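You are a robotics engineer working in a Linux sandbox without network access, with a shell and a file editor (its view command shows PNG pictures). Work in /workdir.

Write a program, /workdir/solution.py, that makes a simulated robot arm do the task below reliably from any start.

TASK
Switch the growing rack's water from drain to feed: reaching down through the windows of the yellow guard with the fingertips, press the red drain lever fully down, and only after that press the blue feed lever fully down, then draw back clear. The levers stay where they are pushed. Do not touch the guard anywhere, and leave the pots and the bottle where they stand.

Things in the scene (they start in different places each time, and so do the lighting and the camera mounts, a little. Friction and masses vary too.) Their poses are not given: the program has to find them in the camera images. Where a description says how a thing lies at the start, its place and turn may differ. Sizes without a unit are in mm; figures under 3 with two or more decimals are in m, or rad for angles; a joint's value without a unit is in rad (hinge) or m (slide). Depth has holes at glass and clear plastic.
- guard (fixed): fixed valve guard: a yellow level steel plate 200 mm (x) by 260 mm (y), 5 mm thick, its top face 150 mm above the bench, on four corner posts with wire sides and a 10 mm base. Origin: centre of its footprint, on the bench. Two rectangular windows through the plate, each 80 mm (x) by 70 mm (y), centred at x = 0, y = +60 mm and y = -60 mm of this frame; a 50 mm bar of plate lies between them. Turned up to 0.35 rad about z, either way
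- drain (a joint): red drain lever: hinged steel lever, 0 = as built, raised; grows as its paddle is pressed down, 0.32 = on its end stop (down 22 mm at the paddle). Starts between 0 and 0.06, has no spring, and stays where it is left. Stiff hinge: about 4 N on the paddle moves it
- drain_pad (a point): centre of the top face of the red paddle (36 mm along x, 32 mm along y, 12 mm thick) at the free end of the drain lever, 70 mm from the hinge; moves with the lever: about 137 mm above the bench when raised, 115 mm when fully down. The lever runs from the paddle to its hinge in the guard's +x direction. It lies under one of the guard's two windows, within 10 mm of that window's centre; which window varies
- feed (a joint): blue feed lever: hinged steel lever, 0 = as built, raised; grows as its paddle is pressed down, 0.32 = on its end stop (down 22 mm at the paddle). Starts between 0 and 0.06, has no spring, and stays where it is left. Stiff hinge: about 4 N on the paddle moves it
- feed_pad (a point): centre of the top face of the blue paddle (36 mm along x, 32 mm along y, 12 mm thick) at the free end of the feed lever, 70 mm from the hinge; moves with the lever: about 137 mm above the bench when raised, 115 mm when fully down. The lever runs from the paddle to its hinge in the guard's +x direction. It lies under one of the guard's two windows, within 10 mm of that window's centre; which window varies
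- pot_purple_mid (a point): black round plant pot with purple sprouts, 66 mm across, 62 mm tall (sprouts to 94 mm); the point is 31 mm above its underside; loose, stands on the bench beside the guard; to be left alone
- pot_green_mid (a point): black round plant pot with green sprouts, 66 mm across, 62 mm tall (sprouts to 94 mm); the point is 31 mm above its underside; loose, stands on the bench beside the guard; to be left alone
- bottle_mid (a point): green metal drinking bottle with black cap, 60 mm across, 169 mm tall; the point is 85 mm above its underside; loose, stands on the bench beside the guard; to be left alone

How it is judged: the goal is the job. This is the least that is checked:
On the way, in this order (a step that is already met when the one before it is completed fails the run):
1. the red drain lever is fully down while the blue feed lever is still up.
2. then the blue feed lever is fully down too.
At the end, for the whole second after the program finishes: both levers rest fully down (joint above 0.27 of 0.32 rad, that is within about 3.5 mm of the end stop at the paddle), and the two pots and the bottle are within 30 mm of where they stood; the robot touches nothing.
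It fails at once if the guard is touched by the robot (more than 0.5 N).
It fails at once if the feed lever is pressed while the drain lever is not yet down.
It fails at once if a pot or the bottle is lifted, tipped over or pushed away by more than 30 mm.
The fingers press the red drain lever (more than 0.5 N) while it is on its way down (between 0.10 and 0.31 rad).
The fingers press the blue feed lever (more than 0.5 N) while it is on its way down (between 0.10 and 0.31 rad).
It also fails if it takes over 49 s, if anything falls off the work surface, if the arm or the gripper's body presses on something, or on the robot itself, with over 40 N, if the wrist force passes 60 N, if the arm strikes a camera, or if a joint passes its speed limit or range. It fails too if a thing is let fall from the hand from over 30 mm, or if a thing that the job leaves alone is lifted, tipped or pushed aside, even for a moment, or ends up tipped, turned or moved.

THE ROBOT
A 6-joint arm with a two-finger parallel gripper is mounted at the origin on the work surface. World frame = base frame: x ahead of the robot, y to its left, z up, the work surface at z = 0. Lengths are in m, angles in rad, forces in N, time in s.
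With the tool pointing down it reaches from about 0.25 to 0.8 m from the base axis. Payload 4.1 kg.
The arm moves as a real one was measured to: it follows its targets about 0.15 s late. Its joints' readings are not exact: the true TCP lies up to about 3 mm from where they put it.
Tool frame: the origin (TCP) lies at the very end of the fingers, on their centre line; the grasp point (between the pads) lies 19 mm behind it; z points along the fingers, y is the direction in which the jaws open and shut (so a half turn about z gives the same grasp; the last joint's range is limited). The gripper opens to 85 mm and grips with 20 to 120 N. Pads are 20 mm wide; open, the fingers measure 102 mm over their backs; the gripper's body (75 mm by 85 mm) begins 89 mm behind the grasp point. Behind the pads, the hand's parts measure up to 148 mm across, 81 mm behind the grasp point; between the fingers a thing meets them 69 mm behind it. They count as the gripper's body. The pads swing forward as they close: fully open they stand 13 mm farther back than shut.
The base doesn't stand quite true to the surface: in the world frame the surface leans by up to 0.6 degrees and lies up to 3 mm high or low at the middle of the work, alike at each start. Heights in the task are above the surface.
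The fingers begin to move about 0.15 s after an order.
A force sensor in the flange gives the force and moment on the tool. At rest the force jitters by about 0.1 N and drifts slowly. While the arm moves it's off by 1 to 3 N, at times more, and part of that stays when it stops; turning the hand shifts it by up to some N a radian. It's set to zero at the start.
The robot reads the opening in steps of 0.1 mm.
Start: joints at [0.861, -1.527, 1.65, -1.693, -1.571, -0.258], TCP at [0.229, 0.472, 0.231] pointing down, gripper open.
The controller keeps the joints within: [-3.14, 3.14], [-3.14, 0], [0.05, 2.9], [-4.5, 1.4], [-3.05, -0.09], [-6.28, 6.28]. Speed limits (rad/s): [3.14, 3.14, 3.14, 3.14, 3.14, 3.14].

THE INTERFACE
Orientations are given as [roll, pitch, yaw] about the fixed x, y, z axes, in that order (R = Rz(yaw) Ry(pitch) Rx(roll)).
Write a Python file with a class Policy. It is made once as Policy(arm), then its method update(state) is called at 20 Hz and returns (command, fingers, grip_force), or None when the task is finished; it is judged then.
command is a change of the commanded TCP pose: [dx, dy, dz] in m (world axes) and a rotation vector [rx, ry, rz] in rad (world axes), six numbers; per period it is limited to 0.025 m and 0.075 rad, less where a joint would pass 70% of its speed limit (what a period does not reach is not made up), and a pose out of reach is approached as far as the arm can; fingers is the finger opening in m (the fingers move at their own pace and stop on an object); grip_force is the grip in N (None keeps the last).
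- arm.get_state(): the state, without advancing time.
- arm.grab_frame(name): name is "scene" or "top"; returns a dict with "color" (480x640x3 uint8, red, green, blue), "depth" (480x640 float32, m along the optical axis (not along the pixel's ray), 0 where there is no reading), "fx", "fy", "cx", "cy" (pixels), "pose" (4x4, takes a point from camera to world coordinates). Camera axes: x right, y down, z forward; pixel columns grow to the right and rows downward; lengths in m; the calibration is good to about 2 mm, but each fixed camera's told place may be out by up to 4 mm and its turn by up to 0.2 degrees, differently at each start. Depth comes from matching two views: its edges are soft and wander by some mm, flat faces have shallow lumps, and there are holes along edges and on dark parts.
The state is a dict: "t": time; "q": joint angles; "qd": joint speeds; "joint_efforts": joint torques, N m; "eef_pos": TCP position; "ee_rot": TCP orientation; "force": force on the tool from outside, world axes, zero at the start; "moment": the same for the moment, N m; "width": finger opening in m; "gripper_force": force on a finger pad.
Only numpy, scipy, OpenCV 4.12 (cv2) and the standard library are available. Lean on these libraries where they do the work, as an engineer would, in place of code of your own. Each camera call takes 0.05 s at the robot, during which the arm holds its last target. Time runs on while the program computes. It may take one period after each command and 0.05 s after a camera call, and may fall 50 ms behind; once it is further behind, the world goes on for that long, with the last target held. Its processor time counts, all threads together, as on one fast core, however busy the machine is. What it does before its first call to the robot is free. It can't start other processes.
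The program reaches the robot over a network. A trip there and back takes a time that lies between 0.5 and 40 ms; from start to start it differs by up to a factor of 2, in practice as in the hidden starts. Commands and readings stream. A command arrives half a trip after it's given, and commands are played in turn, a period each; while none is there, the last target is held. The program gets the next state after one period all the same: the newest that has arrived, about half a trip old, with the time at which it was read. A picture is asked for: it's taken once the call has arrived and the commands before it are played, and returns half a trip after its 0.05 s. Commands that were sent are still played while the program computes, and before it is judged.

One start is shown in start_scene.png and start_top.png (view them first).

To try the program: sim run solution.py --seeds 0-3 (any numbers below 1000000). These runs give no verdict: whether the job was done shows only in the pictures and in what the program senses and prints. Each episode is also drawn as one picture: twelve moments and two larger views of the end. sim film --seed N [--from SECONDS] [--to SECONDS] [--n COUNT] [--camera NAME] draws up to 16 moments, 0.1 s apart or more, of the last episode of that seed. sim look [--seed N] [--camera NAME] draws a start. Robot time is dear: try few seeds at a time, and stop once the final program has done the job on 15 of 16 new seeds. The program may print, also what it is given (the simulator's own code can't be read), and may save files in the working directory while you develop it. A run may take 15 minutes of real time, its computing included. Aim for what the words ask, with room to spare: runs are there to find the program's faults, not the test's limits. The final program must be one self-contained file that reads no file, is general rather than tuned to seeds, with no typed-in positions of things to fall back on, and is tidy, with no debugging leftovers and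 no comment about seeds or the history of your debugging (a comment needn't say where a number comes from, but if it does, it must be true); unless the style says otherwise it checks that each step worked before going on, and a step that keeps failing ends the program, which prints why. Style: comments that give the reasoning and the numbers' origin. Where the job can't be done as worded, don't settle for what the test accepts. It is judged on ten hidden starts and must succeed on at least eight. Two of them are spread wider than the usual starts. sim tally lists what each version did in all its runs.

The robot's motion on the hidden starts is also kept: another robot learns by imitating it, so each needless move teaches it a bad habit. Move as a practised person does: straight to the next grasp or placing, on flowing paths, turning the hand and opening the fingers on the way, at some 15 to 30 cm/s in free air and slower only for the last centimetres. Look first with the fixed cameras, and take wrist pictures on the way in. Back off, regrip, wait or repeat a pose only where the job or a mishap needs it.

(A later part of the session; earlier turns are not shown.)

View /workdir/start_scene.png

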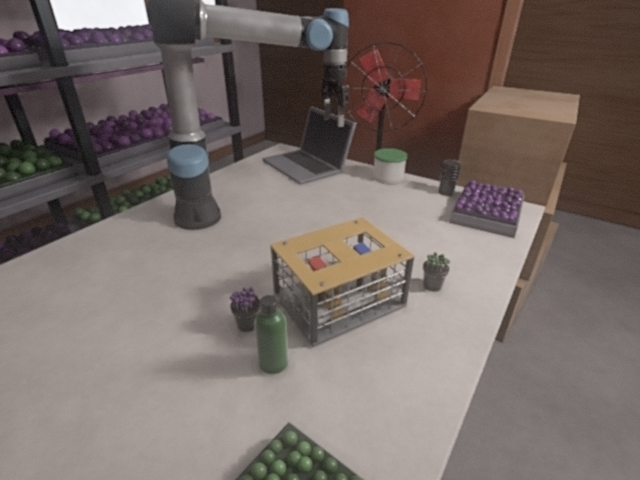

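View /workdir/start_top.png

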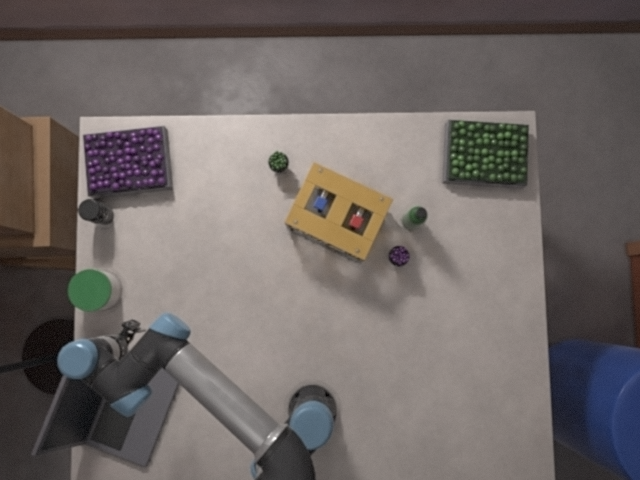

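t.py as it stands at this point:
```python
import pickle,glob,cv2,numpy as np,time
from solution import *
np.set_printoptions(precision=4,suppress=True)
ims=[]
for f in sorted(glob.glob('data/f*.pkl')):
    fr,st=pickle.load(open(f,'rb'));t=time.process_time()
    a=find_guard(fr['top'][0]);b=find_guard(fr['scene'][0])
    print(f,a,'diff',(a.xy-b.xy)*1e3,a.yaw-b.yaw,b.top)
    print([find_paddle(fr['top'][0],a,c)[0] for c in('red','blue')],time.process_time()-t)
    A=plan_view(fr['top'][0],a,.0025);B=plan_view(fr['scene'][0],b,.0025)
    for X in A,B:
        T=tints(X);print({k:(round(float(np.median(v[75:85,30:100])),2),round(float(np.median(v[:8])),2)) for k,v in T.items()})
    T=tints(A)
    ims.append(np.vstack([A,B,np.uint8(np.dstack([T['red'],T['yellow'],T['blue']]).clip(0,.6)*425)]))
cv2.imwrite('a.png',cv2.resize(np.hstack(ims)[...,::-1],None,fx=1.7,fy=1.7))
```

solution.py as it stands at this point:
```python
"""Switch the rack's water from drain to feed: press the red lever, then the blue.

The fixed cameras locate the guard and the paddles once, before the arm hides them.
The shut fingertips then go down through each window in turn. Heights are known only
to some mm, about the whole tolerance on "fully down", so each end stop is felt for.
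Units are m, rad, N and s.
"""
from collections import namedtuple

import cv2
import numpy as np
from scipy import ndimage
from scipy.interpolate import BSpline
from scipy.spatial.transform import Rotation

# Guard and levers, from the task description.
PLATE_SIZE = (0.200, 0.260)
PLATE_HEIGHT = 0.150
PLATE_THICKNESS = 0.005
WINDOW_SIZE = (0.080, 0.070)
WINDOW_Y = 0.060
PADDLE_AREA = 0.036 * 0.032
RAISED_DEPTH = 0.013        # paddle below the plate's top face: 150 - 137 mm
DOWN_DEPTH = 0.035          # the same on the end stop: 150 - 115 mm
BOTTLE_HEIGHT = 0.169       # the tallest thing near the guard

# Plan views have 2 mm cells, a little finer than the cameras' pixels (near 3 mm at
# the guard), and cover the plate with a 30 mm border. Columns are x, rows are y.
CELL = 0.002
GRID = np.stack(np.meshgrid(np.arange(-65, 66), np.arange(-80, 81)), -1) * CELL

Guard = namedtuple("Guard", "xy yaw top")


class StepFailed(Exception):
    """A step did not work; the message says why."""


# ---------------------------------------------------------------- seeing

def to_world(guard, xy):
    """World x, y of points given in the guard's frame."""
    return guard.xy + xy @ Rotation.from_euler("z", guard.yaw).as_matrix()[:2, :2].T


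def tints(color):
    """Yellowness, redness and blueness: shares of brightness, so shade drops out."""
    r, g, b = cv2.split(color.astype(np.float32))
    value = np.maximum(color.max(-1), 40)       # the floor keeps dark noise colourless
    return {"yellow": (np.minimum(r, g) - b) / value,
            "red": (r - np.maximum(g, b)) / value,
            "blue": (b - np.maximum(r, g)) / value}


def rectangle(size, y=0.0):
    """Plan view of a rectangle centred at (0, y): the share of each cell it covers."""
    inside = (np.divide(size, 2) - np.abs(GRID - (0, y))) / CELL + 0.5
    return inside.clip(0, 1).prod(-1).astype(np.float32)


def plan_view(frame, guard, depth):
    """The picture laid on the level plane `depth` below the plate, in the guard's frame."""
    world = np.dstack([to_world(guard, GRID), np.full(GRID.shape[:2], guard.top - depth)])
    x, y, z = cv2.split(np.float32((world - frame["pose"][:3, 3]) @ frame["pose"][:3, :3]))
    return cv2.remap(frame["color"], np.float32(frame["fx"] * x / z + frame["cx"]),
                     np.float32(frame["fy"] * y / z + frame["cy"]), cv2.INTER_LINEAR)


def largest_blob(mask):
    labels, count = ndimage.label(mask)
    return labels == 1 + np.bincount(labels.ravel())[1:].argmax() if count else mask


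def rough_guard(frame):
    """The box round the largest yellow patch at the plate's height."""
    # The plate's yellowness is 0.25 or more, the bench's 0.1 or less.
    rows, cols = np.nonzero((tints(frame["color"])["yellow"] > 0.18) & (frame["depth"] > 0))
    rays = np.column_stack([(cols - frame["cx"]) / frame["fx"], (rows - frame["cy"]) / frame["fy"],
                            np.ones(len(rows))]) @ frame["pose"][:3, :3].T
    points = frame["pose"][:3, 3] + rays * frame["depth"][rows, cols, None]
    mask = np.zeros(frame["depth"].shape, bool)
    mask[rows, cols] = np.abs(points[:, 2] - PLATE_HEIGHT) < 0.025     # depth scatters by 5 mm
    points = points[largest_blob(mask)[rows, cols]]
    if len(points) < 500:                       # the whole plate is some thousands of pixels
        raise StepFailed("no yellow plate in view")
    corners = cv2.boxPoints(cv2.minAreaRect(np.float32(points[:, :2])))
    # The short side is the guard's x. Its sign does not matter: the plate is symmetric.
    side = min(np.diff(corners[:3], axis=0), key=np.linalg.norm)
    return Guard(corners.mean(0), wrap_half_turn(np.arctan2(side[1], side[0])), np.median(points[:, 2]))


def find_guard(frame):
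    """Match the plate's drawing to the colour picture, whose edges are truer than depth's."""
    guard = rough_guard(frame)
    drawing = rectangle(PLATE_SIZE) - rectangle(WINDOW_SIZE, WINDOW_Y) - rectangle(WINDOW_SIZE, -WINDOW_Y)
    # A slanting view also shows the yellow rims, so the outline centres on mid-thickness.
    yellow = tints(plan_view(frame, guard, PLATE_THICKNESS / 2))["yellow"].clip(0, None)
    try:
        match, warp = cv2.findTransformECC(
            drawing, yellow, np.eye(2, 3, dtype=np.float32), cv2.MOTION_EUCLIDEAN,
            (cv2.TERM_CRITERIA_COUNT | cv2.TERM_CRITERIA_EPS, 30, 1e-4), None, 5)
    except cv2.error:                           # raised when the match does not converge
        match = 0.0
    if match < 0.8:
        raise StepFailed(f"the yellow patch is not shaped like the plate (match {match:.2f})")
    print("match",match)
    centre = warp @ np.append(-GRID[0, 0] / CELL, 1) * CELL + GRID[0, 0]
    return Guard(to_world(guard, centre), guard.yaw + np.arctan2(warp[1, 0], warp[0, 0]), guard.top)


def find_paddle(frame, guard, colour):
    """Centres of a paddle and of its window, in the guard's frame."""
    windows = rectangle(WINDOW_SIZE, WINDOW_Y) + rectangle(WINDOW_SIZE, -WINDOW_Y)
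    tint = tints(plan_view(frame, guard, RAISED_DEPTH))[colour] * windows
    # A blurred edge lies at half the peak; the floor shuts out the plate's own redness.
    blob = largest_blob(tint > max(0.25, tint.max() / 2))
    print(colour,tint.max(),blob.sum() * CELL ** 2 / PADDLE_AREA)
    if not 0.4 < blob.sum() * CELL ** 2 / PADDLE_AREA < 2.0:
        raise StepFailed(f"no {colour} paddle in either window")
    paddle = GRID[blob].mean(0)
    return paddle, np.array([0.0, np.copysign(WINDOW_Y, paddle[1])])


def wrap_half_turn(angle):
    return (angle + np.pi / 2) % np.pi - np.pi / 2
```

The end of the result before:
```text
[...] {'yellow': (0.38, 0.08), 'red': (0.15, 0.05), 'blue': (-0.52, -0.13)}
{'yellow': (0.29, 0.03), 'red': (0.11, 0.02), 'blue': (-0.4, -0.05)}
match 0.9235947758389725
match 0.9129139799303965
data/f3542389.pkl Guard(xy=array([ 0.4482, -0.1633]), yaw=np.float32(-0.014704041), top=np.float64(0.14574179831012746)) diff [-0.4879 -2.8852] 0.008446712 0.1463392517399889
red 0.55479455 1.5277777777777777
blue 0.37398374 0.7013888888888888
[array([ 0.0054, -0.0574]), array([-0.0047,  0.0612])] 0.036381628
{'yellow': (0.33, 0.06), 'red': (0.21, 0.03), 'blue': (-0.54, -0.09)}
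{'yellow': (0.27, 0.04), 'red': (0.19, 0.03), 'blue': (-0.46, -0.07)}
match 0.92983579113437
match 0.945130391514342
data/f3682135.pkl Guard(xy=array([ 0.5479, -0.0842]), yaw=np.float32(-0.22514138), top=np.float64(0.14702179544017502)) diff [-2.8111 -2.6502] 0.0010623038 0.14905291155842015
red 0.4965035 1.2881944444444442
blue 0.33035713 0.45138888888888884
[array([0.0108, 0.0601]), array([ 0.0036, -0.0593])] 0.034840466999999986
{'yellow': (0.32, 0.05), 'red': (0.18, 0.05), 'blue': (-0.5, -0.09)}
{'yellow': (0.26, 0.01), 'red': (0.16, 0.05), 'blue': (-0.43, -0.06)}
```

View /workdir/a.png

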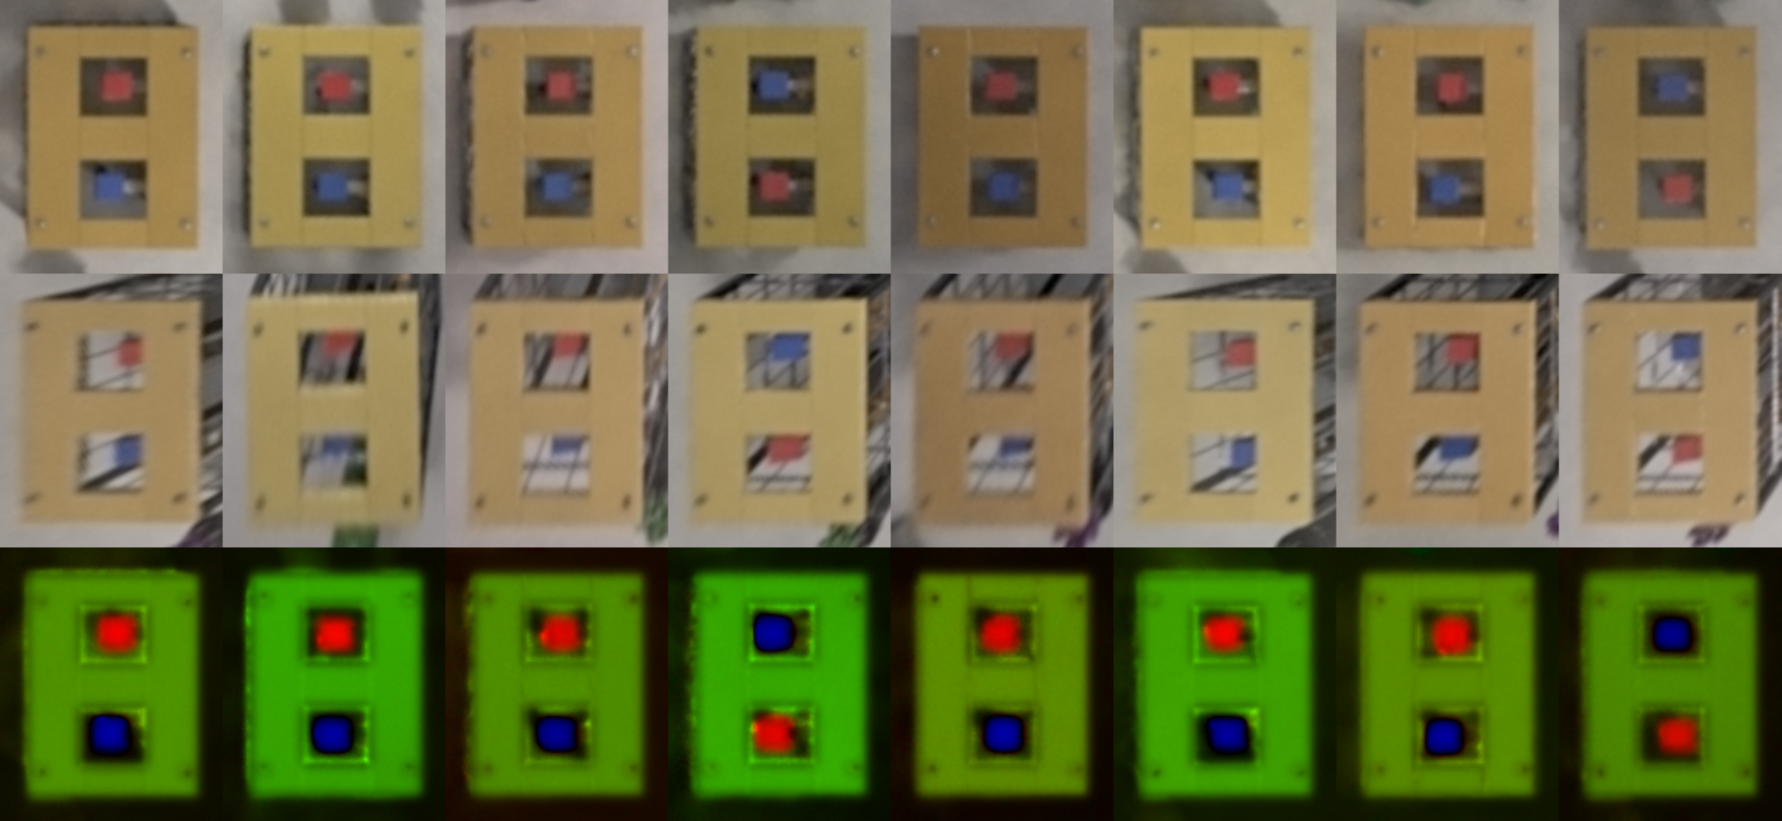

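```bash
cd /workdir; python3 - <<'E'
s=open('solution.py').read()
a=s.index('def tints');b=s.index('def rectangle')
s=s[:a]+'''def tints(color):
    """Yellowness, redness and blueness in grey levels; all are zero on grey."""
    r, g, b = cv2.split(color.astype(np.float32))
    return {"yellow": np.minimum(r, g) - b, "red": r - np.maximum(g, b), "blue": b - np.maximum(r, g)}


'''+s[b:]
s=s.replace('''    # The plate's yellowness is 0.25 or more, the bench's 0.1 or less.
    rows, cols = np.nonzero((tints(frame["color"])["yellow"] > 0.18) & (frame["depth"] > 0))
''','''    # As a share of brightness the plate's yellowness measures over 0.25, the bench's under 0.1.
    yellow = tints(frame["color"])["yellow"] > 0.17 * frame["color"].max(-1)
    rows, cols = np.nonzero(yellow & (frame["depth"] > 0))
''')
s=s.replace('''    # A blurred edge lies at half the peak; the floor shuts out the plate's own redness.
    blob = largest_blob(tint > max(0.25, tint.max() / 2))
''','''    blob = largest_blob(tint > tint.max() / 2)  # a blurred edge lies at half the peak
''')
open('solution.py','w').write(s)
E
python3 t.py | grep -v yellow
sed -i '/print("match"/d;/print(colour,/d' solution.py
python3 - <<'E'
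s=open('/workdir/solution.py').read()
s=s.replace('''Guard = namedtuple''','''PERIOD = 0.05
FREE_SPEED = 0.28
ACCELERATION = 0.7
PRESS_SPEED = 0.030
FEEL_SPEED = 0.010
STOP_FORCE = 12.0
HEIGHT_DOUBT = 0.008
ATTEMPTS = 3

Guard = namedtuple''',1)
s+='''

# ---------------------------------------------------------------- moving

def flowing_path(corners, end_speed=0.0):
    """Positions, one a period, along a polyline with its corners rounded off."""
    knots = np.r_[0, 0, np.linspace(0, 1, len(corners) - 1), 1, 1]
    curve = BSpline(knots, np.array(corners), 2)
    u = np.linspace(0, 1, 300)
    length = np.r_[0, np.linalg.norm(np.diff(curve(u), axis=0), axis=1).cumsum()]
    bend = np.linalg.norm(np.cross(curve(u, 1), curve(u, 2)), axis=1)
    radius = np.linalg.norm(curve(u, 1), axis=1) ** 3 / np.maximum(bend, 1e-12)
    speed2 = np.minimum(FREE_SPEED ** 2, ACCELERATION * radius)
    speed2[[0, -1]] = 0.0, end_speed ** 2
    ramp = 2 * ACCELERATION * length
    speed2 = np.minimum(np.minimum.accumulate(speed2 - ramp) + ramp,
                        np.minimum.accumulate((speed2 + ramp)[::-1])[::-1] - ramp)
    speed = np.sqrt(speed2.clip(1e-8))
    times = np.r_[0, np.cumsum(2 * np.diff(length) / (speed[1:] + speed[:-1]))]
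    ticks = np.linspace(0, times[-1], int(np.ceil(times[-1] / PERIOD)) + 1)[1:]
    return curve(np.interp(ticks, times, u))


class Policy:
    def __init__(self, arm):
        self.arm = arm
        self.steps = self.job()

    def update(self, state):
        self.state = state
        return next(self.steps, None)

    def command(self, position, turn=0.0):
        move = position - self.target
        self.target = position
        return np.r_[move, 0.0, 0.0, turn], 0.0, 20.0

    def look(self):
        frame = self.arm.grab_frame("top")
        above = find_guard(frame)
        paddles = [find_paddle(frame, above, colour) for colour in ("red", "blue")]
        aside = find_guard(self.arm.grab_frame("scene"))
        guard = Guard((above.xy + aside.xy) / 2, above.yaw, (above.top + 2 * aside.top) / 3)
        print(above, aside, paddles)
        return guard, [to_world(guard, p + (w - p) / 4) for p, w in paddles]

    def travel(self, corners, end_speed=0.0, turn=0.0):
        path = flowing_path([self.target, *corners], end_speed)
        share = np.linspace(0, 1 / 0.75, len(path) + 1).clip(0, 1)
        for position, step in zip(path, np.diff(turn * (1 - np.cos(np.pi * share)) / 2)):
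            yield self.command(position, step)

    def job(self):
        self.target = np.array(self.state["eef_pos"])
        guard, spots = self.look()
        top = guard.top
        turn = wrap_half_turn(guard.yaw + np.pi / 2 - self.state["ee_rot"][2])
        for i, xy in enumerate(spots):
            if i == 0:
                yield from self.travel([(*xy, self.target[2]), (*xy, top + .01), (*xy, top - .006)], PRESS_SPEED, turn)
            else:
                here = self.target[:2]
                yield from self.travel([(*here, top - .02), (*here, top + .05), (*xy, top + .05), (*xy, top - .004), (*xy, top - .006)], PRESS_SPEED)
            zero = self.state["force"].copy()
            while self.state["force"][2] - zero[2] < STOP_FORCE and self.target[2] > top - .045:
                speed = PRESS_SPEED if self.target[2] > top - .025 else FEEL_SPEED
                yield self.command(self.target - (0, 0, speed * PERIOD))
        here = self.target[:2]
        yield from self.travel([(*here, top), (*here, top + .08)])
'''
open('/workdir/solution.py','w').write(s)
E
cat > logtail.py <<'E'


_P = Policy
class Policy(_P):
    log = []
    def update(self, st):
        r = _P.update(self, st)
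        self.log.append(np.r_[st['t'], self.target, st['eef_pos'], st['force'], st['width'], st['gripper_force'], st['ee_rot'][2]])
        if r is None:
            k = int(self.log[-1][1]*1e6); print("log", k)
            np.save(f"/workdir/data/log{k}.npy", np.array(self.log))
        return r
E
cat solution.py logtail.py > dev.py; sim run dev.py --seeds 0
cat > show.py <<'E'
import numpy as np,sys
L=np.load(sys.argv[1])
for r in L: print("%5.2f | %6.1f %6.1f %6.1f | %6.1f %6.1f %6.1f | %5.1f %5.1f %5.1f | %4.1f %4.1f %.2f"%(r[0],*r[1:7]*1e3,*r[7:10],r[10]*1e3,r[11],r[12]))
E
python3 show.py $(ls -t data/log*|head -1); ls pics
```

```text
match 0.970263684342264
match 0.9437989993146907
data/f3285088.pkl Guard(xy=array([0.5369, 0.0339]), yaw=np.float32(-0.69102293), top=np.float64(0.141327462081544)) diff [-0.069  -3.4655] 0.008403778 0.148136339005848
red 88.0 0.9583333333333333
blue 55.0 0.7951388888888888
[array([ 0.0052, -0.0602]), array([-0.0027,  0.0589])] 0.03846137999999999
match 0.9704011292392878
match 0.9346891278871613
data/f3312814.pkl Guard(xy=array([0.5283, 0.0252]), yaw=np.float32(0.24894166), top=np.float64(0.14715108178020853)) diff [-1.2916  5.4308] -0.0043496788 0.14488385813844612
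red 91.0 0.8888888888888888
blue 49.0 0.7638888888888888
[array([ 0.0004, -0.059 ]), array([-0.0031,  0.0601])] 0.036025368
match 0.9672810892389003
match 0.9525520918385728
data/f3319458.pkl Guard(xy=array([0.5708, 0.0189]), yaw=np.float32(0.1078521), top=np.float64(0.14270101555760273)) diff [ 1.8667 -5.0703] -0.004590966 0.14914223329010134
red 79.0 0.9027777777777777
blue 45.0 0.7465277777777778
[array([ 0.0044, -0.0598]), array([-0.0003,  0.0598])] 0.031736924000000055
match 0.970071731331257
match 0.9528749367887821
data/f3401586.pkl Guard(xy=array([ 0.6069, -0.0459]), yaw=np.float32(-0.35882825), top=np.float64(0.14849171433272157)) diff [-0.7665 -0.2176] -0.007666707 0.14684611792148006
red 71.0 0.9513888888888888
blue 46.0 0.7743055555555556
[array([-0.0069,  0.0598]), array([-0.008, -0.06 ])] 0.03177433400000007
match 0.9674877774177443
match 0.9388217820940611
data/f3409709.pkl Guard(xy=array([0.4335, 0.0406]), yaw=np.float32(0.049652796), top=np.float64(0.1513184431189185)) diff [ 6.8262 -3.4901] -0.0041881204 0.14800216876699546
red 63.0 0.9409722222222221
blue 42.0 0.7430555555555556
[array([-0.0025, -0.0597]), array([0.0009, 0.0598])] 0.03246301500000004
match 0.9700567554440629
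match 0.9564264224764915
data/f3462153.pkl Guard(xy=array([ 0.5932, -0.0859]), yaw=np.float32(-0.66643506), top=np.float64(0.14996662078604683)) diff [ 5.9974 -1.5649] 0.0060325265 0.14996104317934456
red 91.0 0.8854166666666665
blue 52.0 0.7326388888888888
[array([-0.0006, -0.0606]), array([0.0038, 0.0588])] 0.03101839399999995
match 0.9705234991040376
match 0.953851406229071
data/f3542389.pkl Guard(xy=array([ 0.4506, -0.1632]), yaw=np.float32(-0.01758443), top=np.float64(0.14574166150658674)) diff [ 1.6679 -5.0649] 0.00066266954 0.14631567666319012
red 82.0 0.8888888888888888
blue 47.0 0.7118055555555555
[array([ 0.0036, -0.0595]), array([-0.0061,  0.0607])] 0.031779613999999956
match 0.9697028172180945
match 0.961546307245475
data/f3682135.pkl Guard(xy=array([ 0.5497, -0.0835]), yaw=np.float32(-0.22584705), top=np.float64(0.14702066467821728)) diff [-1.0292 -3.6103] -0.0012698919 0.14900471058413134
red 71.0 0.9305555555555556
blue 37.0 0.6770833333333333
[array([0.0087, 0.0599]), array([ 0.0028, -0.0601])] 0.032175035000000074
seed 0: ran (10.86 s)
  peaks (forces smoothed over 0.04 s; joint_speed as a share of its limit): {'wrist_N': 18.97, 'joint_speed': 0.21}
  printed:
    Guard(xy=array([ 0.5932315, -0.0859277]), yaw=np.float32(-0.66643506), top=np.float64(0.14996662078604683)) Guard(xy=array([ 0.58704578, -0.08402019]), yaw=np.float32(-0.67261213), top=np.float64(0.1496786015593795)) [(array([-0.00061176, -0.06057255]), array([ 0.  , -0.06])), (array([0.00379147, 0.05882464]), array([0.  , 0.06]))]
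    log 628920
seed 0 drawn, picture: /workdir/pics/film_9_0.png
1 run
 0.00 |  230.5  469.8  231.2 |  229.2  472.3  231.2 |   0.0   0.0   0.0 | 85.4  0.0 1.12
 0.16 |  231.8  467.4  231.2 |  229.2  472.3  231.2 |  -0.3   0.4  -0.2 | 85.4  0.0 1.12
 0.21 |  233.2  464.9  231.2 |  229.5  471.8  231.2 |  -0.6   0.7   0.1 | 85.4  0.0 1.12
 0.26 |  235.8  459.9  231.2 |  230.1  470.6  231.1 |  -0.4   0.8  -0.2 | 85.4  0.0 1.12
 0.31 |  239.4  453.3  231.1 |  231.1  468.8  231.1 |  -0.7   0.6  -0.1 | 79.5  0.0 1.12
 0.36 |  243.8  445.0  231.1 |  232.5  466.2  231.1 |  -0.9   1.5   0.0 | 72.0  0.0 1.12
 0.41 |  249.0  435.3  231.1 |  234.6  462.3  231.1 |  -1.3   1.0   0.1 | 64.5  0.0 1.12
 0.46 |  255.0  424.1  231.1 |  237.5  457.0  231.1 |  -0.9   1.1  -0.1 | 57.0  0.0 1.12
 0.51 |  261.5  411.9  231.1 |  241.2  450.1  231.1 |  -1.2   1.6  -0.4 | 49.5  0.0 1.11
 0.56 |  268.0  399.7  231.0 |  245.8  441.8  231.2 |  -1.3   1.9  -0.9 | 42.1  0.0 1.11
 0.61 |  274.5  387.5  231.0 |  251.1  432.0  231.2 |  -1.1   1.2   0.1 | 34.5  0.0 1.11
 0.66 |  281.0  375.3  230.9 |  257.0  421.2  231.2 |  -0.9   1.2  -0.1 | 27.0  0.0 1.10
 0.71 |  287.6  363.2  230.8 |  263.2  409.8  231.2 |  -1.4   0.2   0.3 | 19.5  0.0 1.10
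 0.76 |  294.1  351.0  230.8 |  269.6  398.0  231.1 |  -1.9  -0.5   0.7 | 12.1  0.0 1.10
 0.81 |  300.6  338.8  230.7 |  276.0  386.0  231.1 |  -1.1   0.0  -0.2 |  4.5  0.0 1.09
 0.86 |  307.1  326.6  230.6 |  282.5  373.9  231.0 |   0.4  -1.0  -0.2 |  0.1  0.0 1.09
 0.91 |  313.6  314.4  230.5 |  289.0  361.8  231.0 |  -0.3  -0.2  -0.9 |  0.0  0.0 1.08
 0.96 |  320.2  302.2  230.3 |  295.5  349.6  230.9 |  -0.9  -0.1  -0.3 |  0.0  0.0 1.08
 1.01 |  326.7  290.0  230.2 |  302.1  337.4  230.8 |   0.5   0.7  -0.5 |  0.0  0.0 1.07
 1.06 |  333.2  277.8  230.0 |  308.6  325.3  230.7 |  -0.2   1.0  -0.1 |  0.0  0.0 1.07
 1.11 |  339.7  265.6  229.9 |  315.1  313.1  230.5 |   0.3   0.8  -0.5 |  0.0  0.0 1.06
 1.16 |  346.3  253.4  229.7 |  321.6  300.9  230.4 |   0.4   0.4  -0.1 |  0.0  0.0 1.06
 1.21 |  352.8  241.2  229.5 |  328.1  288.7  230.3 |   0.9   1.2  -0.5 |  0.0  0.0 1.05
 1.26 |  359.3  229.0  229.3 |  334.6  276.6  230.1 |  -0.1   0.5  -0.1 |  0.0  0.0 1.04
 1.31 |  365.8  216.8  229.1 |  341.1  264.4  229.9 |  -1.2   0.9  -0.5 |  0.0  0.0 1.04
 1.36 |  372.3  204.6  228.9 |  347.7  252.2  229.7 |   0.1   1.9  -1.0 |  0.0  0.0 1.03
 1.41 |  378.9  192.4  228.6 |  354.2  240.0  229.5 |   0.3   1.3  -0.6 |  0.0  0.0 1.02
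 1.46 |  385.4  180.2  228.3 |  360.7  227.9  229.4 |   0.4  -0.0  -0.9 |  0.0  0.0 1.02
 1.51 |  391.9  168.0  228.0 |  367.2  215.7  229.1 |   1.2   0.7  -0.5 |  0.0  0.0 1.01
 1.56 |  398.4  155.8  227.7 |  373.7  203.5  228.9 |  -0.4   0.8  -0.0 |  0.0  0.0 1.00
 1.61 |  404.9  143.6  227.4 |  380.2  191.3  228.6 |   0.6   1.4   0.5 |  0.0  0.0 1.00
 1.66 |  411.5  131.5  227.0 |  386.7  179.2  228.3 |   0.9   0.4   0.4 |  0.0  0.0 0.99
 1.71 |  418.0  119.3  226.7 |  393.3  167.0  228.0 |   1.2   0.6  -0.2 |  0.0  0.0 0.98
 1.76 |  424.5  107.1  226.2 |  399.8  154.8  227.7 |   0.4   0.6  -0.9 |  0.0  0.0 0.98
 1.81 |  431.0   94.9  225.8 |  406.3  142.6  227.4 |   0.4   0.7  -0.7 |  0.0  0.0 0.97
 1.86 |  437.5   82.7  225.3 |  412.8  130.4  227.0 |   1.4  -0.7  -0.4 |  0.0  0.0 0.96
 1.91 |  444.0   70.5  224.8 |  419.3  118.3  226.6 |   1.2  -0.2  -0.1 |  0.0  0.0 0.96
 1.96 |  450.6   58.3  224.3 |  425.8  106.1  226.2 |   1.5  -0.7  -0.2 |  0.0  0.0 0.95
 2.01 |  457.1   46.1  223.7 |  432.3   93.9  225.8 |   1.2  -0.3   0.1 |  0.0  0.0 0.95
 2.06 |  463.6   33.9  223.1 |  438.8   81.7  225.3 |   0.9   0.2  -0.0 |  0.0  0.0 0.94
 2.11 |  470.1   21.8  222.4 |  445.3   69.5  224.8 |   0.9   0.4   0.0 |  0.0  0.0 0.94
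 2.16 |  476.6    9.6  221.7 |  451.8   57.4  224.3 |   0.3   0.4  -0.5 |  0.0  0.0 0.93
 2.21 |  483.1   -2.6  220.9 |  458.3   45.2  223.7 |  -0.8   0.1   0.1 |  0.0  0.0 0.93
 2.26 |  489.6  -14.8  220.0 |  464.8   33.0  223.1 |   1.4   0.5   0.6 |  0.0  0.0 0.92
 2.31 |  496.1  -26.9  219.0 |  471.3   20.8  222.4 |   1.0   0.8   0.9 |  0.0  0.0 0.92
 2.36 |  502.6  -39.1  218.0 |  477.8    8.6  221.7 |   0.5   0.6  -0.5 |  0.0  0.0 0.92
 2.41 |  509.1  -51.2  216.8 |  484.3   -3.6  220.9 |   1.6   0.1  -0.4 |  0.0  0.0 0.91
 2.46 |  515.6  -63.4  215.5 |  490.9  -15.7  220.0 |   1.0   0.2  -0.5 |  0.0  0.0 0.91
 2.51 |  522.1  -75.5  214.0 |  497.3  -27.9  219.0 |   0.2  -0.6  -0.7 |  0.0  0.0 0.91
 2.56 |  528.6  -87.6  212.2 |  503.8  -40.1  217.9 |   1.0   0.1   0.5 |  0.0  0.0 0.91
 2.61 |  534.6  -98.8  210.3 |  510.3  -52.2  216.7 |   1.1  -0.3  -0.3 |  0.0  0.0 0.91
 2.66 |  539.8 -108.6  208.2 |  516.8  -64.4  215.3 |   1.2   0.1   0.0 |  0.0  0.0 0.91
 2.71 |  544.1 -116.7  206.0 |  523.2  -76.3  213.8 |   1.1   0.4  -0.7 |  0.0  0.0 0.90
 2.76 |  547.6 -123.2  203.6 |  529.2  -87.8  212.0 |   2.3   0.7  -0.9 |  0.0  0.0 0.90
 2.81 |  550.2 -128.1  201.1 |  534.8  -98.3  210.0 |   1.7  -0.6  -0.3 |  0.0  0.0 0.90
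 2.86 |  551.9 -131.1  198.4 |  539.6 -107.5  207.8 |   1.4  -0.9   0.3 |  0.0  0.0 0.90
 2.91 |  552.4 -132.2  195.8 |  543.7 -115.3  205.6 |   2.0  -1.4  -0.1 |  0.0  0.0 0.90
 2.96 |  552.4 -132.2  192.5 |  546.9 -121.5  203.1 |   1.4  -0.7   0.5 |  0.0  0.0 0.90
 3.01 |  552.4 -132.2  187.6 |  549.2 -126.0  200.5 |   0.8  -1.5   0.3 |  0.0  0.0 0.90
 3.06 |  552.4 -132.2  180.9 |  550.7 -128.9  197.8 |   2.0  -0.6   0.6 |  0.0  0.0 0.90
 3.11 |  552.4 -132.2  172.4 |  551.5 -130.5  194.6 |   1.9   0.3   0.6 |  0.0  0.0 0.90
 3.16 |  552.4 -132.2  163.4 |  552.1 -131.4  190.4 |   1.1  -0.5   0.4 |  0.0  0.0 0.90
 3.21 |  552.4 -132.2  155.9 |  552.4 -131.9  184.9 |   1.1  -0.8   0.8 |  0.0  0.0 0.90
 3.26 |  552.4 -132.2  150.2 |  552.6 -132.1  178.0 |   1.8  -0.0   0.9 |  0.0  0.0 0.90
 3.31 |  552.4 -132.2  146.1 |  552.6 -132.2  170.4 |   1.9  -1.0  -0.2 |  0.0  0.0 0.90
 3.36 |  552.4 -132.2  143.8 |  552.5 -132.2  163.0 |   1.0  -1.1  -0.5 |  0.0  0.0 0.90
 3.41 |  552.4 -132.2  142.3 |  552.4 -132.2  156.6 |   0.5  -0.6  -0.2 |  0.0  0.0 0.90
 3.46 |  552.4 -132.2  140.8 |  552.4 -132.2  151.5 |   1.2   0.1   0.1 |  0.0  0.0 0.90
 3.51 |  552.4 -132.2  139.3 |  552.3 -132.2  147.6 |   1.6   0.1  -0.7 |  0.0  0.0 0.90
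 3.56 |  552.4 -132.2  137.8 |  552.3 -132.1  144.9 |   1.4  -0.8  -0.2 |  0.0  0.0 0.90
 3.61 |  552.4 -132.2  136.3 |  552.4 -132.2  142.8 |   1.1  -0.2  -0.7 |  0.0  0.0 0.90
 3.66 |  552.4 -132.2  134.8 |  552.4 -132.2  140.9 |   1.2  -0.6  -0.2 |  0.0  0.0 0.90
 3.71 |  552.4 -132.2  133.3 |  552.4 -132.2  139.3 |   1.2  -0.6   0.0 |  0.0  0.0 0.90
 3.76 |  552.4 -132.2  131.8 |  552.4 -132.2  137.7 |   1.4  -0.3   0.3 |  0.0  0.0 0.90
 3.81 |  552.4 -132.2  130.3 |  552.4 -132.2  136.2 |   1.3  -0.6  -0.1 |  0.0  0.0 0.90
 3.86 |  552.4 -132.2  128.8 |  552.4 -132.2  134.6 |   1.2  -0.5   0.5 |  0.0  0.0 0.90
 3.91 |  552.4 -132.2  127.3 |  552.4 -132.2  133.1 |   1.6  -0.1  -0.0 |  0.0  0.0 0.90
 3.96 |  552.4 -132.2  125.8 |  552.4 -132.2  131.7 |  -0.8   1.0   3.9 |  0.0  1.6 0.90
 4.01 |  552.4 -132.2  124.3 |  552.3 -132.1  130.2 |  -1.3   1.7   3.7 |  0.0  1.6 0.90
 4.06 |  552.4 -132.2  123.8 |  552.3 -132.1  128.7 |  -1.2   1.5   4.1 |  0.0  1.6 0.90
 4.11 |  552.4 -132.2  123.3 |  552.3 -132.1  127.2 |  -1.0   1.4   3.8 |  0.0  1.6 0.90
 4.16 |  552.4 -132.2  122.8 |  552.3 -132.0  125.9 |  -1.0   0.8   3.4 |  0.0  1.6 0.90
 4.21 |  552.4 -132.2  122.3 |  552.3 -132.0  124.9 |  -0.9   1.5   3.3 |  0.0  1.6 0.90
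 4.26 |  552.4 -132.2  121.8 |  552.3 -132.0  124.1 |  -0.3   0.9   3.7 | -0.0  1.7 0.90
 4.31 |  552.4 -132.2  121.3 |  552.4 -132.1  123.5 |  -0.8   1.3   3.2 | -0.0  1.8 0.90
 4.36 |  552.4 -132.2  120.8 |  552.4 -132.1  122.9 |  -1.3   1.5   3.3 | -0.0  1.8 0.90
 4.41 |  552.4 -132.2  120.3 |  552.3 -132.0  122.4 |  -1.5   1.8   3.6 | -0.0  1.8 0.90
 4.46 |  552.4 -132.2  119.8 |  552.3 -132.0  121.8 |  -1.4   1.6   3.6 | -0.0  1.8 0.90
 4.51 |  552.4 -132.2  119.3 |  552.3 -132.0  121.3 |  -1.5   1.4   3.6 | -0.0  1.8 0.90
 4.56 |  552.4 -132.2  118.8 |  552.3 -132.0  120.8 |  -1.4   2.0   3.6 | -0.0  1.8 0.90
 4.61 |  552.4 -132.2  118.3 |  552.3 -132.0  120.3 |  -1.9   1.8   3.8 | -0.0  1.8 0.90
 4.66 |  552.4 -132.2  117.8 |  552.3 -132.0  119.8 |  -1.8   1.5   3.8 | -0.0  1.8 0.90
 4.71 |  552.4 -132.2  117.3 |  552.3 -132.0  119.3 |  -1.9   1.6   3.9 | -0.0  1.8 0.90
 4.76 |  552.4 -132.2  116.8 |  552.3 -132.0  118.8 |  -1.8   1.6   3.4 | -0.0  1.8 0.90
 4.81 |  552.4 -132.2  116.3 |  552.3 -132.0  118.3 |  -2.0   1.5   3.5 | -0.0  1.8 0.90
 4.86 |  552.4 -132.2  115.8 |  552.3 -132.0  117.8 |  -1.8   1.5   3.3 | -0.0  1.8 0.90
 4.91 |  552.4 -132.2  115.3 |  552.3 -132.0  117.3 |  -1.4   1.6   3.3 | -0.0  1.8 0.90
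 4.96 |  552.4 -132.2  114.8 |  552.3 -132.0  116.8 |  -1.7   1.8   3.4 | -0.0  1.8 0.90
 5.01 |  552.4 -132.2  114.3 |  552.3 -132.0  116.3 |  -1.5   1.5   3.3 | -0.0  1.8 0.90
 5.06 |  552.4 -132.2  113.8 |  552.3 -132.0  115.8 |  -1.4   1.4   3.2 | -0.0  1.8 0.90
 5.11 |  552.4 -132.2  113.3 |  552.3 -132.0  115.3 |  -1.8   1.3   3.5 | -0.0  1.8 0.90
 5.16 |  552.4 -132.2  112.8 |  552.3 -132.0  114.8 |  -1.9   1.1   3.1 | -0.0  1.8 0.90
 5.21 |  552.4 -132.2  112.3 |  552.3 -132.0  114.3 |  -1.3   1.0   3.4 | -0.0  1.8 0.90
 5.26 |  552.4 -132.2  111.8 |  552.4 -132.1  113.9 |  -2.4   1.4   9.2 | -0.0  4.6 0.90
 5.31 |  552.4 -132.2  112.6 |  552.5 -132.2  113.7 |  -4.1   2.3  13.4 | -0.0  7.0 0.90
 5.36 |  552.4 -132.2  115.2 |  552.6 -132.2  113.6 |  -5.8   3.1  18.3 | -0.0  9.4 0.90
 5.41 |  552.4 -132.2  119.5 |  552.6 -132.2  113.6 |  -6.3   3.5  18.0 | -0.0  9.4 0.90
 5.46 |  552.4 -132.2  125.5 |  552.5 -132.1  113.9 |  -3.9   2.0   8.1 | -0.0  4.5 0.90
 5.51 |  552.4 -132.2  133.1 |  552.3 -132.0  115.0 |   1.0  -0.7  -0.9 | -0.0  0.0 0.90
 5.56 |  552.4 -132.2  142.5 |  552.3 -132.1  117.7 |   1.4  -0.2  -0.7 |  0.0  0.0 0.90
 5.61 |  552.4 -132.2  153.3 |  552.3 -132.1  122.2 |   1.3   0.1  -1.0 |  0.0  0.0 0.90
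 5.66 |  552.4 -132.2  162.9 |  552.3 -132.1  128.4 |   1.8  -0.1  -1.1 |  0.0  0.0 0.90
 5.71 |  552.7 -131.8  170.9 |  552.4 -132.2  136.3 |   1.9  -1.2  -0.5 |  0.0  0.0 0.90
 5.76 |  554.0 -130.3  177.6 |  552.5 -132.2  145.2 |   1.3  -0.8  -0.6 |  0.0  0.0 0.90
 5.81 |  556.2 -127.6  183.4 |  552.7 -132.2  154.3 |   1.6  -0.3  -0.0 |  0.0  0.0 0.90
 5.86 |  559.4 -123.8  188.3 |  553.1 -131.8  162.8 |   1.2  -1.1   0.0 |  0.0  0.0 0.90
 5.91 |  563.9 -118.5  192.6 |  554.0 -130.8  170.4 |   1.1  -1.2   0.2 |  0.0  0.0 0.90
 5.96 |  569.7 -111.5  196.0 |  555.7 -128.8  177.1 |   1.1  -0.9   0.2 |  0.0  0.0 0.90
 6.01 |  576.8 -102.9  198.3 |  558.2 -125.8  182.8 |   0.7  -0.5   0.3 |  0.0  0.0 0.90
 6.06 |  585.1  -92.9  199.6 |  561.7 -121.5  187.8 |   0.9  -1.1   0.0 |  0.0  0.0 0.90
 6.11 |  594.0  -82.2  199.7 |  566.5 -115.9  191.9 |   0.5  -1.2   0.6 |  0.0  0.0 0.90
 6.16 |  602.6  -71.9  199.0 |  572.6 -108.7  195.1 |  -0.2  -1.2   0.6 |  0.0  0.0 0.90
 6.21 |  610.2  -62.8  197.3 |  579.7 -100.3  197.3 |  -0.1  -1.7   0.6 |  0.0  0.0 0.90
 6.26 |  616.5  -55.2  194.8 |  587.6  -90.9  198.5 |  -0.0  -1.5   0.7 |  0.0  0.0 0.90
 6.31 |  621.5  -49.2  191.3 |  595.6  -81.3  198.6 |   0.2  -1.1   0.3 |  0.0  0.0 0.90
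 6.36 |  625.0  -44.9  187.2 |  603.2  -72.1  197.8 |   1.3  -0.6   0.4 |  0.0  0.0 0.90
 6.41 |  627.4  -42.1  182.6 |  610.1  -63.7  196.0 |   1.3   0.0   0.3 |  0.0  0.0 0.90
 6.46 |  628.6  -40.6  177.3 |  615.8  -56.6  193.4 |   1.5  -0.1   0.0 |  0.0  0.0 0.90
 6.51 |  628.9  -40.3  171.1 |  620.4  -50.9  189.9 |   0.3  -0.3   0.1 |  0.0  0.0 0.90
 6.56 |  628.9  -40.3  163.4 |  623.8  -46.7  185.8 |   0.5  -0.9   0.2 |  0.0  0.0 0.90
 6.61 |  628.9  -40.3  155.9 |  626.1  -43.9  181.0 |   1.3   0.1   0.3 |  0.0  0.0 0.90
 6.66 |  628.9  -40.3  150.2 |  627.5  -42.2  175.4 |   2.5   0.3   0.9 |  0.0  0.0 0.90
 6.71 |  628.9  -40.3  146.1 |  628.3  -41.3  169.0 |   2.1  -0.0   0.9 |  0.0  0.0 0.90
 6.76 |  628.9  -40.3  143.8 |  628.6  -40.8  162.3 |   1.0  -0.4   0.3 |  0.0  0.0 0.90
 6.81 |  628.9  -40.3  142.3 |  628.7  -40.5  156.2 |   1.6  -0.9  -0.5 |  0.0  0.0 0.90
 6.86 |  628.9  -40.3  140.8 |  628.8  -40.4  151.2 |   1.4  -0.3   0.2 |  0.0  0.0 0.90
 6.91 |  628.9  -40.3  139.3 |  628.8  -40.3  147.5 |   0.8   0.1   0.3 |  0.0  0.0 0.90
 6.96 |  628.9  -40.3  137.8 |  628.8  -40.3  144.8 |   0.9  -0.5   0.1 |  0.0  0.0 0.90
 7.01 |  628.9  -40.3  136.3 |  628.9  -40.3  142.7 |   1.2  -0.6   0.3 |  0.0  0.0 0.90
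 7.06 |  628.9  -40.3  134.8 |  628.9  -40.3  140.9 |   1.2  -0.3   0.4 |  0.0  0.0 0.90
 7.11 |  628.9  -40.3  133.3 |  628.9  -40.3  139.3 |   0.9   0.2   0.4 |  0.0  0.0 0.90
 7.16 |  628.9  -40.3  131.8 |  628.9  -40.3  137.7 |   1.5   0.2   1.1 |  0.0  0.0 0.90
 7.21 |  628.9  -40.3  130.3 |  628.9  -40.3  136.1 |   1.2  -0.1   0.3 |  0.0  0.0 0.90
 7.26 |  628.9  -40.3  128.8 |  628.9  -40.3  134.6 |   1.3  -0.1   0.0 |  0.0  0.0 0.90
 7.31 |  628.9  -40.3  127.3 |  628.9  -40.2  133.1 |   1.6  -0.4   0.2 |  0.0  0.0 0.90
 7.36 |  628.9  -40.3  125.8 |  628.9  -40.2  131.7 |  -0.8   0.4   3.8 |  0.0  1.6 0.90
 7.41 |  628.9  -40.3  124.3 |  628.8  -40.2  130.3 |  -1.7   1.0   3.9 |  0.0  1.6 0.90
 7.46 |  628.9  -40.3  123.8 |  628.8  -40.1  128.8 |  -1.6   1.4   3.7 |  0.0  1.6 0.90
 7.51 |  628.9  -40.3  123.3 |  628.8  -40.1  127.3 |  -1.3   1.7   3.5 |  0.0  1.6 0.90
 7.56 |  628.9  -40.3  122.8 |  628.8  -40.1  125.9 |  -0.8   1.6   3.4 |  0.0  1.6 0.90
 7.61 |  628.9  -40.3  122.3 |  628.8  -40.1  124.9 |  -0.8   1.4   3.3 |  0.0  1.6 0.90
 7.66 |  628.9  -40.3  121.8 |  628.8  -40.1  124.2 |  -0.7   1.4   3.6 | -0.0  1.7 0.90
 7.71 |  628.9  -40.3  121.3 |  628.9  -40.1  123.5 |  -1.1   1.5   3.7 | -0.0  1.8 0.90
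 7.76 |  628.9  -40.3  120.8 |  628.8  -40.1  123.0 |  -1.1   1.8   3.7 | -0.0  1.8 0.90
 7.81 |  628.9  -40.3  120.3 |  628.8  -40.1  122.4 |  -1.1   1.6   3.5 | -0.0  1.8 0.90
 7.86 |  628.9  -40.3  119.8 |  628.8  -40.1  121.9 |  -1.3   1.5   4.0 | -0.0  1.8 0.90
 7.91 |  628.9  -40.3  119.3 |  628.8  -40.0  121.4 |  -1.5   1.8   3.9 | -0.0  1.8 0.90
 7.96 |  628.9  -40.3  118.8 |  628.8  -40.0  120.9 |  -1.8   1.5   3.7 | -0.0  1.8 0.90
 8.01 |  628.9  -40.3  118.3 |  628.8  -40.0  120.4 |  -1.8   1.5   3.9 | -0.0  1.8 0.90
 8.06 |  628.9  -40.3  117.8 |  628.8  -40.0  119.9 |  -1.5   1.8   3.5 | -0.0  1.8 0.90
 8.11 |  628.9  -40.3  117.3 |  628.8  -40.0  119.4 |  -1.4   1.7   3.7 | -0.0  1.8 0.90
 8.16 |  628.9  -40.3  116.8 |  628.8  -40.0  118.9 |  -1.8   1.6   3.7 | -0.0  1.8 0.90
 8.21 |  628.9  -40.3  116.3 |  628.8  -40.0  118.3 |  -2.0   1.7   4.0 | -0.0  1.8 0.90
 8.26 |  628.9  -40.3  115.8 |  628.8  -40.0  117.9 |  -1.4   1.5   3.8 | -0.0  1.8 0.90
 8.31 |  628.9  -40.3  115.3 |  628.8  -40.0  117.3 |  -2.0   1.4   3.9 | -0.0  1.8 0.90
 8.36 |  628.9  -40.3  114.8 |  628.8  -40.0  116.9 |  -1.8   1.0   3.8 | -0.0  1.8 0.90
 8.41 |  628.9  -40.3  114.3 |  628.8  -40.0  116.3 |  -1.9   1.3   3.8 | -0.0  1.8 0.90
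 8.46 |  628.9  -40.3  113.8 |  628.8  -40.1  115.9 |  -1.6   1.5   3.8 | -0.0  1.8 0.90
 8.51 |  628.9  -40.3  113.3 |  628.8  -40.0  115.3 |  -1.4   1.8   3.4 | -0.0  1.8 0.90
 8.56 |  628.9  -40.3  112.8 |  628.8  -40.1  114.9 |  -1.1   1.4   3.7 | -0.0  1.8 0.90
 8.61 |  628.9  -40.3  112.3 |  628.8  -40.1  114.4 |  -1.3   0.9   3.3 | -0.0  1.8 0.90
 8.66 |  628.9  -40.3  111.8 |  628.9  -40.1  113.9 |  -1.8   0.9   6.8 | -0.0  3.8 0.90
 8.71 |  628.9  -40.3  112.6 |  629.0  -40.1  113.7 |  -3.7   1.3  11.5 | -0.0  5.9 0.90
 8.76 |  628.9  -40.3  115.1 |  629.1  -40.2  113.5 |  -5.0   2.0  15.4 | -0.0  7.9 0.90
 8.81 |  628.9  -40.3  119.1 |  629.1  -40.2  113.5 |  -5.6   1.8  15.3 | -0.0  7.9 0.90
 8.86 |  628.9  -40.3  124.9 |  629.0  -40.1  113.9 |  -3.2   1.6   6.2 | -0.0  3.6 0.90
 8.91 |  628.9  -40.3  132.2 |  628.8  -40.1  114.8 |   1.2  -0.7  -0.8 | -0.0  0.0 0.90
 8.96 |  628.9  -40.3  141.2 |  628.8  -40.2  117.4 |   1.1  -1.0  -1.1 |  0.0  0.0 0.90
 9.01 |  628.9  -40.3  151.8 |  628.8  -40.2  121.7 |   1.2  -0.4  -0.8 |  0.0  0.0 0.90
 9.06 |  628.9  -40.3  164.1 |  628.8  -40.2  127.7 |   0.5  -0.6  -1.1 |  0.0  0.0 0.90
 9.11 |  628.9  -40.3  177.5 |  628.9  -40.2  135.2 |   0.7  -0.6  -1.4 |  0.0  0.0 0.90
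 9.16 |  628.9  -40.3  189.7 |  628.9  -40.3  144.4 |   1.7  -0.2  -1.1 |  0.0  0.0 0.90
 9.21 |  628.9  -40.3  200.3 |  629.0  -40.3  155.1 |   0.4  -1.3  -2.0 |  0.0  0.0 0.90
 9.26 |  628.9  -40.3  209.3 |  629.2  -40.3  166.9 |   1.4  -0.4  -0.2 |  0.0  0.0 0.90
 9.31 |  628.9  -40.3  216.7 |  629.3  -40.4  178.7 |   1.1  -1.1  -0.6 |  0.0  0.0 0.90
 9.36 |  628.9  -40.3  222.4 |  629.4  -40.4  189.8 |   1.5   0.4   0.1 |  0.0  0.0 0.90
 9.41 |  628.9  -40.3  226.5 |  629.4  -40.4  199.8 |   0.7  -0.4   1.3 |  0.0  0.0 0.90
 9.46 |  628.9  -40.3  228.9 |  629.4  -40.4  208.4 |   1.3  -0.8   0.8 |  0.0  0.0 0.90
 9.51 |  628.9  -40.3  229.8 |  629.3  -40.3  215.4 |   1.0  -0.2  -0.0 |  0.0  0.0 0.90
 9.56 |  628.9  -40.3  229.8 |  629.3  -40.3  220.9 |   1.5  -0.3   0.2 |  0.0  0.0 0.90
film_9_0.png
```

View /workdir/pics/film_9_0.png

```bash
cd /workdir; sim film --help; sim film --seed 0 --from 3.9 --to 5.4 --n 4
```

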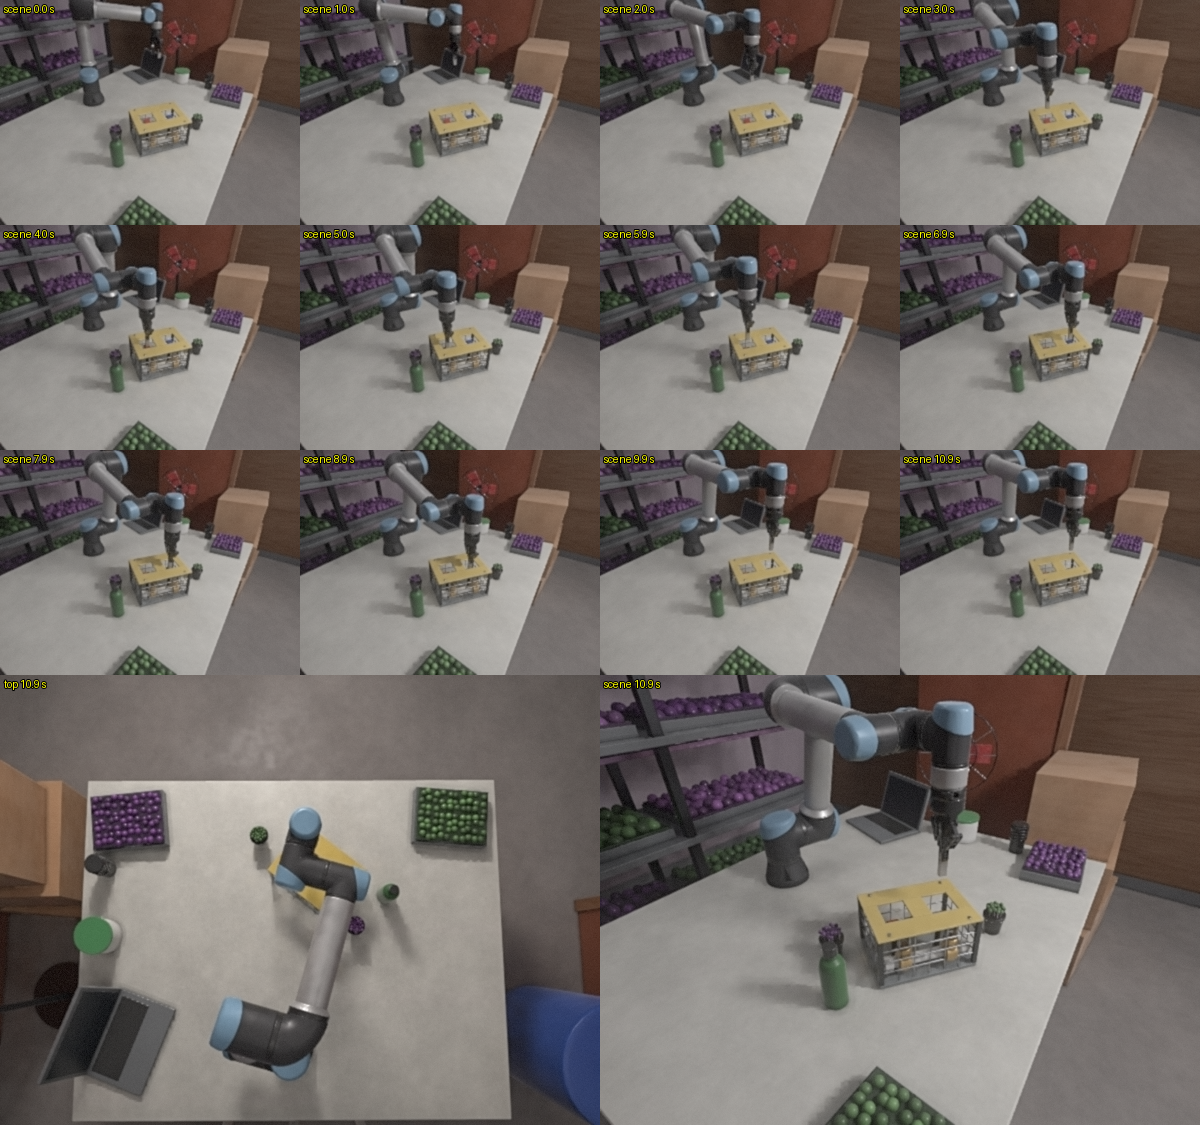

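```text
usage: sim film [-h] [--seed SEED] [--from START] [--to STOP] [--n N]
                [--camera CAMERA]

options:
  -h, --help       show this help message and exit
  --seed SEED
  --from START
  --to STOP
  --n N
  --camera CAMERA
picture: /workdir/pics/part_0_0.png
```

View /workdir/pics/part_0_0.png

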